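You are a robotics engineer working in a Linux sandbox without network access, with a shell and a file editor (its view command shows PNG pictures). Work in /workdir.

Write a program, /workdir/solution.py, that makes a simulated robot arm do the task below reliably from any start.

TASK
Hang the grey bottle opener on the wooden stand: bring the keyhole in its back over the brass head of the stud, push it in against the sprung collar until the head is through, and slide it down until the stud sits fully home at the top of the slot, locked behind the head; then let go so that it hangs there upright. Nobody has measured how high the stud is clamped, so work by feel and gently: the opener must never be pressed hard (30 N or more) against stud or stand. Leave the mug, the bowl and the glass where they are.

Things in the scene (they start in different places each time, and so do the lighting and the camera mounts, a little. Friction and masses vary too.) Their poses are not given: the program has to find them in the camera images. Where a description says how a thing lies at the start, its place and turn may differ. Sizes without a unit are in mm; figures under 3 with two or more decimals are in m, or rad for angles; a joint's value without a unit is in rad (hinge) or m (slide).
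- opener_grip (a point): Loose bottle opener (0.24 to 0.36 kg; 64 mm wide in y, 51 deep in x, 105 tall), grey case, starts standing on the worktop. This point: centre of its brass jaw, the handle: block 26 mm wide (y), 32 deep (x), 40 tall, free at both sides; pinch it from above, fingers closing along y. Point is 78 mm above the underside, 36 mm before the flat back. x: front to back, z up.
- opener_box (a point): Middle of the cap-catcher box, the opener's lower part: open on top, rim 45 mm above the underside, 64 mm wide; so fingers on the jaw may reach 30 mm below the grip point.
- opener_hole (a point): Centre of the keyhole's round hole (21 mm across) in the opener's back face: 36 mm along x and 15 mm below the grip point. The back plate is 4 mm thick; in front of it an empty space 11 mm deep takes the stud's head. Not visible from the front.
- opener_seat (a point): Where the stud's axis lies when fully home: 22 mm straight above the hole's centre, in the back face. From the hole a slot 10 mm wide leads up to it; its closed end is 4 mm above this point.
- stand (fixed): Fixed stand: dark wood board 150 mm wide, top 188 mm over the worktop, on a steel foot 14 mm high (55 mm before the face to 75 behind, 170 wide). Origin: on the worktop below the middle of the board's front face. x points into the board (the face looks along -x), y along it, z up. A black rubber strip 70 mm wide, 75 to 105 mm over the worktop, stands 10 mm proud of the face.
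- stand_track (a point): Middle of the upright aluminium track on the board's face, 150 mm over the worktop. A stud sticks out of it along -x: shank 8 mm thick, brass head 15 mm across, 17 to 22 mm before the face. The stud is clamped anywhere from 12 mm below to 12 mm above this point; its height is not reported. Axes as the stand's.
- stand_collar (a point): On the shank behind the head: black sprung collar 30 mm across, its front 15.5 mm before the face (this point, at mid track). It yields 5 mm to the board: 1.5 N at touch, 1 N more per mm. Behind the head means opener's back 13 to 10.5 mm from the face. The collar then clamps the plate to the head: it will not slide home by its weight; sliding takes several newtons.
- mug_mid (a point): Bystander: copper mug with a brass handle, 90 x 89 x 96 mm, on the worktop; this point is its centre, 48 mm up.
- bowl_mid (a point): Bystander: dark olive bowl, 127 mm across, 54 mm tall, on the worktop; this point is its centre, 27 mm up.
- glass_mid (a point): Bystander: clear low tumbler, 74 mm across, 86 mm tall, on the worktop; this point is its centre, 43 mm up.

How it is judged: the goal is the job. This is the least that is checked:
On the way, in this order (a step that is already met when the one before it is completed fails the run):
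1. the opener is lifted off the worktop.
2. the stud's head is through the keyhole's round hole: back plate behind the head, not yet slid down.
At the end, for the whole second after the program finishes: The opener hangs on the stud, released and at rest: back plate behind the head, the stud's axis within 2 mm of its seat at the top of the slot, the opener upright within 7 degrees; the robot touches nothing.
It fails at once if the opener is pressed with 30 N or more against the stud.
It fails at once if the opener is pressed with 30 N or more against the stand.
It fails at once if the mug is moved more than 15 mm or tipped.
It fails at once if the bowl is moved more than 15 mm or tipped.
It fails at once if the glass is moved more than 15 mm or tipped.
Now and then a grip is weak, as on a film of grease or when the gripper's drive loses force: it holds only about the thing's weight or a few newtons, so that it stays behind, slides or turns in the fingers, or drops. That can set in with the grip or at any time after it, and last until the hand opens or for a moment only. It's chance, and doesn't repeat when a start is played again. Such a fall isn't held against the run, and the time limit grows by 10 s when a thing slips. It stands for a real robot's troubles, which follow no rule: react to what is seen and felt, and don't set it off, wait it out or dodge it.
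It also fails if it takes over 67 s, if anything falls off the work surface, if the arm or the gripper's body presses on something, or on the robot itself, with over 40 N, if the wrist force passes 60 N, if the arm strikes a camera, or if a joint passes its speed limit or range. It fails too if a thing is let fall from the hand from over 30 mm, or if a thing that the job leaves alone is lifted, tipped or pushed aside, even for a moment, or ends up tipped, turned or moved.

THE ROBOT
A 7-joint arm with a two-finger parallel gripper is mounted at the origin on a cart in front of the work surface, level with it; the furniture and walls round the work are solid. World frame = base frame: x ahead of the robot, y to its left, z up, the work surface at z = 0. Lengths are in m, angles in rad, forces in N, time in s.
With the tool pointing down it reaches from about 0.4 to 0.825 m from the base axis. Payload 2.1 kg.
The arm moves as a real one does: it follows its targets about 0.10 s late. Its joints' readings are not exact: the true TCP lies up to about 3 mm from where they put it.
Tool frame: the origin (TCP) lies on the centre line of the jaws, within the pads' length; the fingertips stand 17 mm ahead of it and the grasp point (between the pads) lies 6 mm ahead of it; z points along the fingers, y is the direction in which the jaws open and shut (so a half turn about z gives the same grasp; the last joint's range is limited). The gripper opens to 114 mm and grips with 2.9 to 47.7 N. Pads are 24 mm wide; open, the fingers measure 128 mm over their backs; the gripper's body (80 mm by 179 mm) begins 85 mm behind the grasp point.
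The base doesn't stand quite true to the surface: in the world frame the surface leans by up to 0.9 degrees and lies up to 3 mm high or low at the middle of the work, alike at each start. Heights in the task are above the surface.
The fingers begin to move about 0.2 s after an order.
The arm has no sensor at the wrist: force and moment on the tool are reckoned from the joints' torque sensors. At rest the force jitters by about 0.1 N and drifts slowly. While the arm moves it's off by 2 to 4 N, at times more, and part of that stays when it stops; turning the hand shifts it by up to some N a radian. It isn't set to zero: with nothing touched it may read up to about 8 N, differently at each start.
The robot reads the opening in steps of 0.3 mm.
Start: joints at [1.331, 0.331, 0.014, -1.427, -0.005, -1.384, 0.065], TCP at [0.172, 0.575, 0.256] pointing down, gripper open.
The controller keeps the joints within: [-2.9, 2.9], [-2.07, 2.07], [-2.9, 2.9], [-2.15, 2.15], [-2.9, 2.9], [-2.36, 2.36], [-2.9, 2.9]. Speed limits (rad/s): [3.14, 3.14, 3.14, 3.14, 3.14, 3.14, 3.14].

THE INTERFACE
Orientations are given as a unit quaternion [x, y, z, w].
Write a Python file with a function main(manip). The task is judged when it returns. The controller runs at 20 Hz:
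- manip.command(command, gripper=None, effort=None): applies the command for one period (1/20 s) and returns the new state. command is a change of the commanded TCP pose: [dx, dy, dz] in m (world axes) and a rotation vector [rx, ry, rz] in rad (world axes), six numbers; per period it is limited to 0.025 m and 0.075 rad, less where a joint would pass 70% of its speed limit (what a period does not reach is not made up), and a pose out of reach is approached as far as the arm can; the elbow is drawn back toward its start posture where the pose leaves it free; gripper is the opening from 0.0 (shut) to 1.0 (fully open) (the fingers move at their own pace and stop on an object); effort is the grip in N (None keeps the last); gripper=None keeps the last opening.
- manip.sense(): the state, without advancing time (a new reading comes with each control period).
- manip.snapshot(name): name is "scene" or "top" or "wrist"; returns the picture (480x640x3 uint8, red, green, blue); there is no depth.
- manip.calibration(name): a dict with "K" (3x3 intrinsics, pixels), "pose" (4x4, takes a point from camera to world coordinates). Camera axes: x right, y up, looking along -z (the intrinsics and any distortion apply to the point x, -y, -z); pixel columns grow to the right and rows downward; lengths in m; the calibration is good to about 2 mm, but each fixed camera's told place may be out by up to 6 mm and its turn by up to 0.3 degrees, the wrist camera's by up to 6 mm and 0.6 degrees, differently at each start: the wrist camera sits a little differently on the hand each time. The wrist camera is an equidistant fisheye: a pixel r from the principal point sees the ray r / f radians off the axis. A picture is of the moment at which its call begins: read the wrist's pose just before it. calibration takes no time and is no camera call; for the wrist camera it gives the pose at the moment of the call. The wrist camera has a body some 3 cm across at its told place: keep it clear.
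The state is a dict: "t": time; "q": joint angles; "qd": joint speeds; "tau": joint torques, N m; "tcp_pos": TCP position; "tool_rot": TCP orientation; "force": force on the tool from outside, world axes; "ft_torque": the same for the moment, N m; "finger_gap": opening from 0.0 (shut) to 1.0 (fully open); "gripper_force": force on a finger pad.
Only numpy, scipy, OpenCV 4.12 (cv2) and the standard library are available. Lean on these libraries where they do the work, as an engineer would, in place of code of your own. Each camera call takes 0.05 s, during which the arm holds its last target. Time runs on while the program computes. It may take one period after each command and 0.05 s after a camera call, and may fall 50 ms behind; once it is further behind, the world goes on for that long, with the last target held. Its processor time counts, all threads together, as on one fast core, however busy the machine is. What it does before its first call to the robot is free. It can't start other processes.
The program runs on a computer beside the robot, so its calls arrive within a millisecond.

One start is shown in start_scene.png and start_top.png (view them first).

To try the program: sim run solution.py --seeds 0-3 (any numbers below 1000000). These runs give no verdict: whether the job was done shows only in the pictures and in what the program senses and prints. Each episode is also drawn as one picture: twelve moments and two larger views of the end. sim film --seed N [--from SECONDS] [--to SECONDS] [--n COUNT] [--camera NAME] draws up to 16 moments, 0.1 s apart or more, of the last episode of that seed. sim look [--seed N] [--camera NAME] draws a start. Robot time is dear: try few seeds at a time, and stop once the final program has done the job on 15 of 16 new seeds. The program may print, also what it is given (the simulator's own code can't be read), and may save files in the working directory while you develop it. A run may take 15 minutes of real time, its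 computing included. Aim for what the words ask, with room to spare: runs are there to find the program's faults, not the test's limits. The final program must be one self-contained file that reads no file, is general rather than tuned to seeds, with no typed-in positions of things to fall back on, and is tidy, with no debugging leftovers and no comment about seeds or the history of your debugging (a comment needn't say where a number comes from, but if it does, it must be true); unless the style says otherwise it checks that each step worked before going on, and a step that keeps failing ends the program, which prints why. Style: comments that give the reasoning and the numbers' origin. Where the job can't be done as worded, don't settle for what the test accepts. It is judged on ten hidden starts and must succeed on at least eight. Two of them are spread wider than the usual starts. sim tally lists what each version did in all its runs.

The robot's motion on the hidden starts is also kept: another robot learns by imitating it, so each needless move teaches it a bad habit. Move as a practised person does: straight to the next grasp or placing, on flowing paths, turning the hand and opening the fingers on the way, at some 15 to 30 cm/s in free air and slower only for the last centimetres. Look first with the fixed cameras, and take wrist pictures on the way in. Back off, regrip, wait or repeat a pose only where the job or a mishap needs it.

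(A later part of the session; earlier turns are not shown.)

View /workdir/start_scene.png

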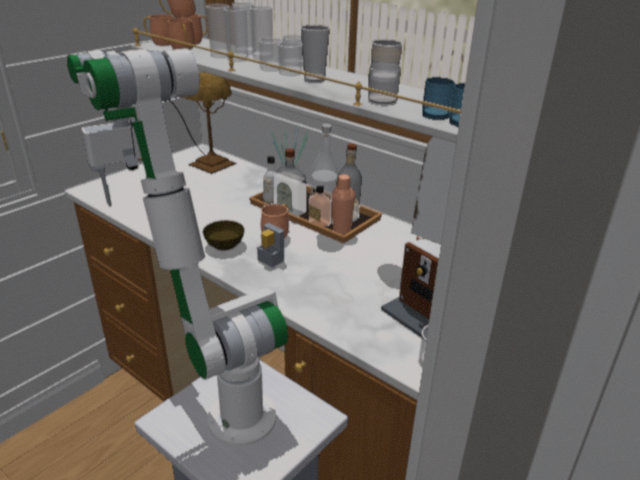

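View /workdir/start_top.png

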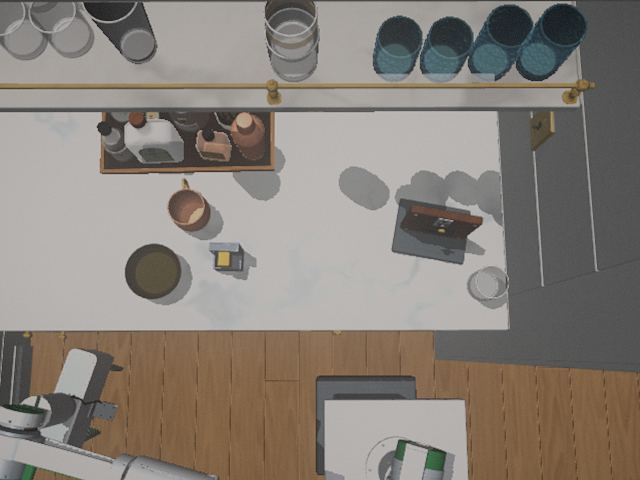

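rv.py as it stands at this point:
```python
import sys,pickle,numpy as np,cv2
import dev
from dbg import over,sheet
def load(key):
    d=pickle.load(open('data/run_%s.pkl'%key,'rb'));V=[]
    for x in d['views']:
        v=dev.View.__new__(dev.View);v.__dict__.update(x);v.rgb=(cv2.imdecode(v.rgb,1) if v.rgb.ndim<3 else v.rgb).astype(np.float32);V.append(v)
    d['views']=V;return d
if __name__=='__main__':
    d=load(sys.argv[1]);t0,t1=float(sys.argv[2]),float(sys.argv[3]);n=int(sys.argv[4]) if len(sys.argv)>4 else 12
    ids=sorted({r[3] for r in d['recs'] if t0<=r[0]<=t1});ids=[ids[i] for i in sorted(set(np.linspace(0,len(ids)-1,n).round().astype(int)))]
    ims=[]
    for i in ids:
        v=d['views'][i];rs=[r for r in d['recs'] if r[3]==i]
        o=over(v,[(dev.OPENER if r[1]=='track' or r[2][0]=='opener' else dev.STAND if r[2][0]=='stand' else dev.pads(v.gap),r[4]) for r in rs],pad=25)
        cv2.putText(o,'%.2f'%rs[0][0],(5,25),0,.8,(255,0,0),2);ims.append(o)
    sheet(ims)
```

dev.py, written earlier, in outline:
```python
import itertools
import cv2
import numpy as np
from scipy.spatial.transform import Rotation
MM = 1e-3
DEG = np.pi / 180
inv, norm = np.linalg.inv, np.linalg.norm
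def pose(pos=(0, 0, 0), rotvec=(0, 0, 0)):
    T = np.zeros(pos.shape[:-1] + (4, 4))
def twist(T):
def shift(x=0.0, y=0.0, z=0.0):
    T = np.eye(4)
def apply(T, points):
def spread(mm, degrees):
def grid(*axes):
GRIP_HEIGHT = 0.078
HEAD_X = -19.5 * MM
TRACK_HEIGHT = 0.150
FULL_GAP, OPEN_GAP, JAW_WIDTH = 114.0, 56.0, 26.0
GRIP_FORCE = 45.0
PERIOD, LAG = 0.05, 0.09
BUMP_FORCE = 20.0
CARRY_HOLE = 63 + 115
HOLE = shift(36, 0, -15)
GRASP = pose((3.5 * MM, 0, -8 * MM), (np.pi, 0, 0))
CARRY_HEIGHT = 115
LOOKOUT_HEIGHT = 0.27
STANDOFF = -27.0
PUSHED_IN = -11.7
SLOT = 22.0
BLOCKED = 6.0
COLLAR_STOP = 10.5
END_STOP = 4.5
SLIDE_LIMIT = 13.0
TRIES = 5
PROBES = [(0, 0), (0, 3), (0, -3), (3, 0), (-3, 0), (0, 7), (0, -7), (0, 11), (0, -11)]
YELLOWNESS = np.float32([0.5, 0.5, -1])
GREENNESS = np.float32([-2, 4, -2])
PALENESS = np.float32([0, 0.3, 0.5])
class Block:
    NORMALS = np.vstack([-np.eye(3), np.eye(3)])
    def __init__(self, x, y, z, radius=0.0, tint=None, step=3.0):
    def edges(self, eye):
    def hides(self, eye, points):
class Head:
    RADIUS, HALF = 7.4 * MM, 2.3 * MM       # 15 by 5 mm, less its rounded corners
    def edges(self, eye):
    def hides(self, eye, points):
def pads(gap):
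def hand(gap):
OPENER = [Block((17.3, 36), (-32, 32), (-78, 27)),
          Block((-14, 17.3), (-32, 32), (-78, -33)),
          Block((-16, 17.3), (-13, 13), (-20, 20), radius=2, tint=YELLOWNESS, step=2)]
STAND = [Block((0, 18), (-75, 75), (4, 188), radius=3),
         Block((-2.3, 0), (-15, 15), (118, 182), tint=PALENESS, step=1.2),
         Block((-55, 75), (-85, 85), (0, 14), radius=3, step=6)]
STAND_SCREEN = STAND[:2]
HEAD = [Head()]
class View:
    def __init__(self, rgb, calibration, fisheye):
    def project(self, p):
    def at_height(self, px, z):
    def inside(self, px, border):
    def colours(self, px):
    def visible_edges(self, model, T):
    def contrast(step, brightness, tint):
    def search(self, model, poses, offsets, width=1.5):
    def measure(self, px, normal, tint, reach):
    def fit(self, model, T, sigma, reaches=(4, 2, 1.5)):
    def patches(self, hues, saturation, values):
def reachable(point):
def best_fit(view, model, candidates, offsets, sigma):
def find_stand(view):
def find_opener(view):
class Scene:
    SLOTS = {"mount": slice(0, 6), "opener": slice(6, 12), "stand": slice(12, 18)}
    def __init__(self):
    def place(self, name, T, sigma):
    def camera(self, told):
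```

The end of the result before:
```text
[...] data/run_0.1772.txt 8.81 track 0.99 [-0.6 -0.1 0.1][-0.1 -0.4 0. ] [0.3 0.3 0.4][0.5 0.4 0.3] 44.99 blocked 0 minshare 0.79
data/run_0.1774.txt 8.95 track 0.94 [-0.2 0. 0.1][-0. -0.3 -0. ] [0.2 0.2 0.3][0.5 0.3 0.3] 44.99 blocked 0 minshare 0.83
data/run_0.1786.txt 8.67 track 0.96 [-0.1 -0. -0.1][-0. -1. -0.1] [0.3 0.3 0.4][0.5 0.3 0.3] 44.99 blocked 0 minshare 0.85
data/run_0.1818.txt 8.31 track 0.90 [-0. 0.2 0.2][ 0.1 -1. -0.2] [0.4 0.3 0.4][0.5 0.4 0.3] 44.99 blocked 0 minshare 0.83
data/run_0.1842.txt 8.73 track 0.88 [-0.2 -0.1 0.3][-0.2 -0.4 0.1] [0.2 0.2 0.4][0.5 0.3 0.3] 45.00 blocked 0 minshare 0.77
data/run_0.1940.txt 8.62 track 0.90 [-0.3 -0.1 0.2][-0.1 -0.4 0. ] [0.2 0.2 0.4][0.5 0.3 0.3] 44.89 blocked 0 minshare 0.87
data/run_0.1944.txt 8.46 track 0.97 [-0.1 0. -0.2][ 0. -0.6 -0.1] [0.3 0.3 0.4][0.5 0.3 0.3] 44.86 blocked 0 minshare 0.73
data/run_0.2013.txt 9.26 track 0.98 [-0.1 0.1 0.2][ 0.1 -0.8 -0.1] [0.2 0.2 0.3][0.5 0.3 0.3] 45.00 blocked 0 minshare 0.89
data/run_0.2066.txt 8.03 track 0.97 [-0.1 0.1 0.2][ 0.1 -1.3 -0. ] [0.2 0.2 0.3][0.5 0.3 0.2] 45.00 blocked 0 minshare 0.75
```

```bash
cd /workdir; grep -v creep data/run_0.1940.txt | awk '$1>2'; grep -h "at grasp" data/run_*.txt | cut -c1-60; python3 - <<'E'
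from rv import *
from dev import *
import glob
np.set_printoptions(precision=1)
for k in ['0.1940','0.1665','0.1818']:
  d=load(k);S=d['steps'];i=[n for n,s in enumerate(S) if s[0]['finger_gap']*114<28][0];G=S[i][1]
  for s,ref,trim in S[i-26:i+1]:
    T=pose(s['tcp_pos'],Rotation.from_quat(s['tool_rot']).as_rotvec())
    print('%.2f'%s['t'],(inv(G)@ref)[:3,3]/MM,(inv(G)@T)[:3,3]/MM,s['force'],'%.1f %.1f'%(s['finger_gap']*114,s['gripper_force']))
  print()
E
python3 rv.py 0.1940 2.7 9.9 12
```

View /workdir/m.png

```text
2.12 observe opener 0.73 [ 0.7  1.3 -0.9][-1.4 -0.1 -0.1]
2.38 observe opener 0.57 [ 0.8  1.  -2.3][ 1.   0.3 -0.6]
2.62 observe opener 0.94 [0.2 4.5 0.2][ 1.2 -0.   0.2]
2.88 observe opener 0.89 [-0.  -0.4  2.5][ 1.2 -0.1  0.3]
3.02 at grasp [-0.5  0.7 -1.2][-0.2 -0.2  0.1] [ 3.3  3.4 -1.2][ 0.3  0.6 -0.3] [473.3 151.9  73.8][-1.  -1.1 22. ]
3.23 ! mishap the fingers closed to 56 mm, not on the jaw
3.27 observe opener 0.93 [-0.   0.1  3.3][ 0.8 -0.  -0.1]
3.27 ! found [473.2 152.   77.1][-0.1 -1.  21.9] [-16.  225.6 -83.7]
3.38 at grasp [ 1.1 -3.8  5. ][-0.5 -0.1 -0.5] [ 3.3  3.4 -1.2][ 0.3  0.6 -0.3] [473.2 152.   77.1][-0.1 -1.  21.9]
3.88 track 0.94 [-0.1  0.3  0. ][-0.   0.  -0.2] [0.1 0.1 0.3][0.2 0.1 0.2] 44.90
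4.12 track 0.90 [-0. -0. -0.][0.  0.1 0.1] [0.1 0.1 0.3][0.2 0.1 0.2] 44.90
4.38 track 0.96 [0. 0. 0.][ 0.   0.1 -0. ] [0.1 0.1 0.3][0.2 0.1 0.2] 44.90
4.38 observe stand 0.93 [0.4 9.5 1.5][ 0.9  0.4 -0.5]
4.62 track 0.93 [0.1 0.  0.2][ 0.   0.1 -0.1] [0.1 0.1 0.3][0.2 0.1 0.2] 44.90
4.62 observe stand 0.69 [-1.2 -2.6 -3.7][ 0.6 -0.4 -0. ]
4.88 track 0.92 [ 0.1 -0.   0.3][ 0.1  0.1 -0.1] [0.1 0.1 0.3][0.2 0.1 0.2] 44.90
4.88 observe stand 0.52 [-0.1 -3.8 -6.9][0.3 0.3 0.2]
5.12 track 0.95 [ 0.1 -0.1  0.2][0.1 0.1 0. ] [0.1 0.1 0.3][0.2 0.1 0.2] 44.90
5.12 observe stand 0.62 [ 0.4 -1.6 -3.9][-0.2  0.1 -0.5]
5.12 stud 0.56 0.47 [-19.5   0.  150. ] 12.00
5.38 track 0.98 [ 0.1 -0.1  0.2][0.1 0.1 0.1] [0.1 0.1 0.3][0.2 0.1 0.2] 44.90
5.38 observe stand 0.52 [ 1.8  0.3 -1.1][0.7 1.1 0.8]
5.62 track 0.90 [ 0.1 -0.1  0.2][ 0.1  0.1 -0. ] [0.1 0.1 0.3][0.2 0.1 0.2] 44.90
5.62 observe stand 0.72 [3.2 1.7 0.4][0.4 0.7 0.2]
5.62 stud 0.79 0.54 [-19.5   0.  150. ] 12.00
5.88 track 0.98 [ 0.1 -0.   0.3][ 0.1  0.1 -0.1] [0.1 0.1 0.3][0.2 0.1 0.2] 44.90
5.88 observe stand 0.67 [1.7 2.  2.9][0.2 0.2 0.1]
5.88 stud 0.76 0.57 [-19.6   0.1 155.7] 2.25
6.12 track 0.95 [ 0.1 -0.   0.3][ 0.1  0.1 -0.1] [0.1 0.1 0.3][0.2 0.1 0.2] 44.90
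6.12 observe stand 0.71 [0.2 1.8 1.4][-0.1  0.   0.2]
6.38 track 0.87 [ 0.1 -0.   0.3][ 0.1  0.1 -0.1] [0.1 0.1 0.3][0.2 0.1 0.2] 44.90
6.38 observe stand 0.91 [-0.8 -0.4  0.4][-0.1 -0.2 -0.1]
6.62 track 0.89 [ 0.1 -0.   0.3][ 0.1  0.  -0. ] [0.1 0.1 0.3][0.2 0.1 0.2] 44.90
6.88 track 0.88 [ 0.1 -0.   0.3][ 0.1  0.  -0.1] [0.1 0.1 0.3][0.2 0.1 0.2] 44.90
7.12 track 0.95 [0.1 0.  0.4][ 0.1  0.1 -0.1] [0.1 0.1 0.3][0.2 0.1 0.2] 44.90
7.38 track 0.87 [ 0.1 -0.   0.3][ 0.1  0.  -0. ] [0.2 0.1 0.3][0.3 0.2 0.2] 44.90
7.62 track 0.94 [ 0.  -0.   0.3][ 0.1 -0.   0. ] [0.2 0.2 0.3][0.3 0.3 0.2] 44.90
7.88 track 0.93 [ 0.  -0.   0.3][ 0.1 -0.3 -0.1] [0.2 0.2 0.3][0.4 0.3 0.3] 44.89
8.12 track 0.97 [-0.1 -0.   0.4][ 0.1 -0.3 -0. ] [0.2 0.2 0.3][0.4 0.3 0.3] 44.89
8.38 track 0.95 [-0.1 -0.   0.2][ 0.  -0.5 -0. ] [0.2 0.2 0.3][0.4 0.3 0.3] 44.90
8.62 track 0.90 [-0.3 -0.1  0.2][-0.1 -0.4  0. ] [0.2 0.2 0.4][0.5 0.3 0.3] 44.89
8.78 ! stop -20.35 8.87 3.51 -11.90 8.98
9.22 observe opener 0.93 [-1.6 -0.  -0.1][-0.3 -0.3  0.3]
9.47 observe opener 0.80 [-1.5 -0.7 -0.1][-0.5  0.   0.1]
9.72 observe opener 0.74 [0.2 0.6 0.6][ 0.3 -0.5 -0.3]
9.78 hung [-14.4  -0.3 -21.5] 0.33 [True, True, True]
2.66 at grasp [ 0.8 -0.4 -0.2][0.1 0.  0.4] [-0.2  0.3 -4. ]
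2.95 at grasp [ 0.1  0.4 -2.7][-0.1 -0.   0.3] [-0.3  0.2 -0
2.63 at grasp [ 0.8  0.6 -1.1][-0.  -0.   0.4] [ 3.5  3.5 -2
2.96 at grasp [ 1.   0.1 -4.1][-0.  -0.1  0.2] [-0.9  2.1 -1
3.10 at grasp [ 1.  -0.5  1.1][0.1 0.  0.3] [ 0.7  2.5 -2. ]
3.07 at grasp [-0.1  1.1 -1.5][-0.1 -0.1  0.3] [1.7 3.4 2.1]
2.71 at grasp [ 1.3 -0.5  0.3][0.1 0.1 0.2] [ 1.4  4.8 -4.1]
2.88 at grasp [ 0.2 -0.3 -0.5][-0.   0.   0.3] [ 2.8 -3.2  2
3.02 at grasp [-0.5  0.7 -1.2][-0.2 -0.2  0.1] [ 3.3  3.4 -1
3.38 at grasp [ 1.1 -3.8  5. ][-0.5 -0.1 -0.5] [ 3.3  3.4 -1
2.86 at grasp [1.4 0.5 0.5][-0.1  0.2  0.1] [-2.7 -0.6 -2.9]
2.41 at grasp [ 0.4 -0.1 -2.7][ 0.  -0.   0.2] [ 1.4  2.7 -3
2.68 at grasp [ 0.3  0.4 -0.4][-0.1 -0.1  0.2] [-3.4 -0.7 -3
1.93 [ -30.3  -93.6 -139.8] [ -35.4 -109.4 -146.2] [-0.3 -3.  -0.8] 56.0 0.0
1.98 [ -26.6  -82.5 -137.1] [ -34.6  -96.8 -144.2] [-0.7 -3.3 -0.3] 56.0 0.0
2.02 [ -23.3  -71.  -134.3] [ -30.6  -88.7 -140.4] [ 1.3 -3.1  0.1] 56.0 0.0
2.08 [ -18.8  -53.3 -129.6] [ -26.1  -80.6 -136.6] [-0.7 -1.6 -2.6] 56.0 0.0
2.17 [ -14.3  -37.  -123. ] [ -21.1  -53.9 -129.6] [-1.1 -2.  -2.6] 56.0 0.0
2.23 [ -11.5  -26.5 -117.1] [ -20.7  -42.1 -126.5] [-1.1 -3.1 -0.2] 56.0 0.0
2.27 [  -9.   -16.6 -109.7] [ -16.   -32.4 -121.2] [-0.6 -3.2  0.4] 56.0 0.0
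2.33 [ -6.1  -4.3 -94.8] [ -11.   -24.8 -115.2] [-1.1 -0.6  0.7] 56.0 0.0
2.42 [ -4.8   1.5 -76. ] [ -5.3  -5.3 -98.4] [-0.3 -2.6  0.8] 56.0 0.0
2.48 [ -4.8   2.  -64. ] [ -5.3   1.5 -89. ] [-1.7 -4.8 -0.1] 56.0 0.0
2.52 [ -4.8   2.3 -52.9] [ -3.    5.6 -75.8] [-0.7 -4.2 -0.9] 56.0 0.0
2.58 [ -4.6   2.7 -37.7] [ -3.    5.1 -63.3] [-2.7 -2.5  1.4] 56.0 0.0
2.67 [ -4.    1.6 -24.8] [ -4.1   2.8 -41.2] [-1.7 -1.9  0. ] 56.0 0.0
2.73 [ -3.5   0.8 -17.7] [ -4.3   2.6 -33.5] [-1.5 -3.5  1.5] 56.0 0.0
2.77 [ -2.9   0.4 -11.4] [ -2.5   2.4 -24.5] [-2.1 -1.5 -0.4] 56.0 0.0
2.83 [-1.6  0.3 -3.4] [ -1.5   2.7 -17.1] [ 1.6 -1.2 -0.5] 56.0 0.0
2.92 [-0.5  0.3  1.6] [-0.9  1.7 -5. ] [-0.5 -2.9  0.1] 56.0 0.0
2.98 [-0.1  0.3  3.3] [-1.   1.1 -1.4] [-1.2 -1.8 -0.3] 56.0 0.0
3.02 [0.  0.3 3.7] [-0.5  0.9  2. ] [-1.5 -1.  -0.1] 56.0 0.0
3.08 [0.  0.3 3.7] [0.3 1.1 3.9] [-1.1 -2.   0.1] 56.0 0.0
3.12 [0.  0.3 3.7] [1.1 0.9 4.7] [-1.  -2.3 -0.2] 56.0 0.0
3.17 [0.  0.3 3.7] [1.5 0.7 4.9] [-1.6 -3.1  2. ] 56.0 1.1
3.23 [0.  0.3 3.7] [1.5 0.7 5. ] [-1.8 -2.9  4.2] 56.0 2.1
3.33 [0.  0.1 0.7] [ 1.4 -2.9  5.2] [-1.1 -1.5  2.1] 47.7 2.4
3.38 [ 0. -0. -0.] [ 1.1 -3.8  5. ] [-0.  -1.4 -2.1] 41.4 0.0
3.42 [ 0. -0. -0.] [ 0.3 -1.4  3.9] [-0.8 -1.2 -1.4] 34.7 0.0
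3.48 [ 0. -0. -0.] [-0.2  1.6  2.9] [-0.3 -1.6 -2.5] 27.9 0.0

1.56 [ -56.   -65.4 -144.3] [ -67.6  -76.7 -151.5] [ 1.  -1.   0.9] 56.0 0.0
1.61 [ -45.7  -52.5 -140.1] [ -61.4  -71.4 -149.2] [ 1.7 -0.6  0.4] 56.0 0.0
1.71 [ -35.7  -40.  -134.9] [ -45.9  -54.1 -143.8] [ 2.8 -2.3 -1.3] 56.0 0.0
1.76 [ -29.1  -31.8 -130.3] [ -40.6  -45.4 -141. ] [ 1.2 -0.8  1.4] 56.0 0.0
1.81 [ -22.7  -23.7 -124.9] [ -35.1  -38.1 -136. ] [ 4.5 -2.2 -0.1] 56.0 0.0
1.86 [ -13.9  -12.4 -114.1] [ -28.5  -30.9 -130.7] [1.  0.1 1.2] 56.0 0.0
1.96 [ -7.1  -3.5 -98.7] [ -13.   -12.3 -117.2] [ 4.3 -3.5  1.6] 56.0 0.0
2.01 [ -4.6  -0.4 -86.3] [  -9.5   -5.1 -109.6] [ 2.8 -3.2  3.6] 56.0 0.0
2.06 [ -4.1   0.3 -74. ] [ -5.   -1.2 -97.2] [ 4.2 -2.1  2.8] 56.0 0.0
2.11 [ -4.    0.3 -56.8] [ -2.2   0.2 -84.5] [ 2.7 -2.7  3.2] 56.0 0.0
2.21 [ -3.8   0.2 -41.8] [ -3.2   3.4 -60.3] [ 3.2 -0.8  2.2] 56.0 0.0
2.26 [ -3.6   0.1 -33.2] [ -3.1   3.2 -51.5] [ 2.8 -2.7  2.7] 56.0 0.0
2.31 [ -3.3   0.1 -25.5] [ -1.1   1.9 -41.1] [ 3.  -2.2  0.2] 56.0 0.0
2.36 [ -2.5   0.1 -15.5] [ -1.7   1.9 -32.1] [ 3.5 -2.5  1. ] 56.0 0.0
2.46 [-1.3  0.  -7.7] [ -2.    1.9 -17.1] [ 3.8 -0.7  1.1] 56.0 0.0
2.51 [-0.7  0.  -4.1] [ -1.8   1.7 -12.5] [ 2.7 -1.7  2. ] 56.0 0.0
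2.56 [-0.3  0.  -1.4] [-1.1  1.3 -7.2] [ 3.  -3.7  0.3] 56.0 0.0
2.61 [-0.  0. -0.] [-0.3  0.5 -3.2] [ 5.6 -3.1  0.3] 56.0 0.0
2.71 [-0.  0. -0.] [ 1.  -0.9  0.6] [ 4.  -3.4 -0. ] 56.0 0.0
2.76 [-0.  0. -0.] [ 0.9 -0.9  1. ] [ 4.1 -3.  -0.2] 56.0 0.0
2.81 [-0.  0. -0.] [ 0.7 -0.9  1.4] [ 4.5 -3.6  0. ] 56.0 0.0
2.86 [-0.  0. -0.] [ 0.5 -0.8  1.8] [ 3.5 -2.9  1.1] 56.0 0.0
2.91 [-0.  0. -0.] [ 0.3 -0.7  2.3] [ 4.  -2.5  1.6] 53.1 0.0
2.96 [-0.  0. -0.] [-0.  -0.5  2.5] [ 4.5 -2.6  1.3] 47.7 0.0
3.01 [-0.  0. -0.] [-0.2 -0.4  2.3] [ 3.4 -1.9  1.4] 41.4 0.0
3.06 [-0.  0. -0.] [-0.3 -0.3  2. ] [ 3.2 -2.6  1.9] 34.7 0.0
3.11 [-0.  0. -0.] [-0.3 -0.2  1.6] [ 3.5 -2.9  1.9] 27.9 0.0

1.61 [ -54.8  -63.3 -144.3] [ -68.8  -78.1 -150.8] [-8.9 -0.3 -2.1] 56.0 0.0
1.66 [ -44.4  -50.4 -139.9] [ -60.8  -71.7 -148.9] [-9.3  0.   1.2] 56.0 0.0
1.76 [ -34.2  -37.7 -134.1] [ -43.2  -50.3 -143.5] [-5.5 -1.9 -0.4] 56.0 0.0
1.81 [ -27.6  -29.4 -129.3] [ -37.3  -41.4 -140.5] [-9.4 -0.7  0.3] 56.0 0.0
1.86 [ -21.4  -21.4 -123.6] [ -32.8  -34.1 -135.2] [-8.2 -1.7  0.9] 56.0 0.0
1.91 [ -12.8  -10.3 -112.5] [ -27.5  -28.3 -129.4] [-7.1 -1.1  2.2] 56.0 0.0
2.01 [ -6.4  -2.  -96.9] [ -12.7  -11.3 -115.5] [-7.6 -2.3  0.2] 56.0 0.0
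2.06 [ -4.2   0.6 -84.5] [  -8.6   -3.6 -107.8] [-10.7  -0.9   1.7] 56.0 0.0
2.11 [ -3.8   1.  -72.3] [ -4.4   1.5 -95.6] [-7.7 -1.8  1.8] 56.0 0.0
2.16 [ -3.8   0.9 -55.3] [ -2.    3.7 -83. ] [-8.9 -1.9  0.8] 56.0 0.0
2.26 [ -3.7   0.6 -40.5] [ -3.5   2.2 -58.8] [-8.5 -2.1 -0.2] 56.0 0.0
2.31 [ -3.5   0.3 -32. ] [ -4.5   1.3 -50. ] [-8.9 -1.8  0.6] 56.0 0.0
2.36 [ -3.2   0.2 -24.5] [ -2.8  -0.1 -39.7] [-7.1 -1.2  0.1] 56.0 0.0
2.41 [ -2.5   0.1 -14.6] [ -2.4   0.  -30.9] [-8.9 -3.   0.2] 56.0 0.0
2.51 [-1.3  0.1 -7.1] [ -1.7   1.6 -16.2] [-8.4 -2.1  0.8] 56.0 0.0
2.56 [-0.7  0.  -3.7] [ -2.2   2.  -11.6] [-10.   -1.1   2. ] 56.0 0.0
2.61 [-0.2  0.  -1.2] [-1.3  1.4 -6.5] [-8.4 -0.8 -0.8] 56.0 0.0
2.66 [0. 0. 0.] [-0.1  0.5 -2.8] [-7.4 -1.8  0.1] 56.0 0.0
2.76 [0. 0. 0.] [ 1.  -0.6  0.7] [-8.9 -2.1 -0.8] 56.0 0.0
2.81 [0. 0. 0.] [ 0.9 -0.8  1. ] [-8.6 -2.2  0.3] 56.0 0.0
2.86 [0. 0. 0.] [ 0.8 -0.9  1.2] [-8.6 -2.6  0.2] 56.0 0.0
2.91 [0. 0. 0.] [ 0.6 -0.8  1.5] [-8.  -2.1  1.2] 56.0 0.0
2.96 [0. 0. 0.] [ 0.5 -0.6  1.8] [-7.2 -1.7  1.4] 53.1 0.0
3.01 [0. 0. 0.] [ 0.2 -0.4  2.1] [-8.2 -2.3  0.2] 47.7 0.0
3.06 [0. 0. 0.] [-0.1 -0.1  2.2] [-8.7 -2.2 -0.3] 41.4 0.0
3.11 [0. 0. 0.] [-0.2 -0.   1.9] [-8.1 -1.8  0.2] 34.7 0.0
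3.16 [0. 0. 0.] [-0.3  0.   1.6] [-8.1 -2.1 -0.2] 27.9 0.0
```

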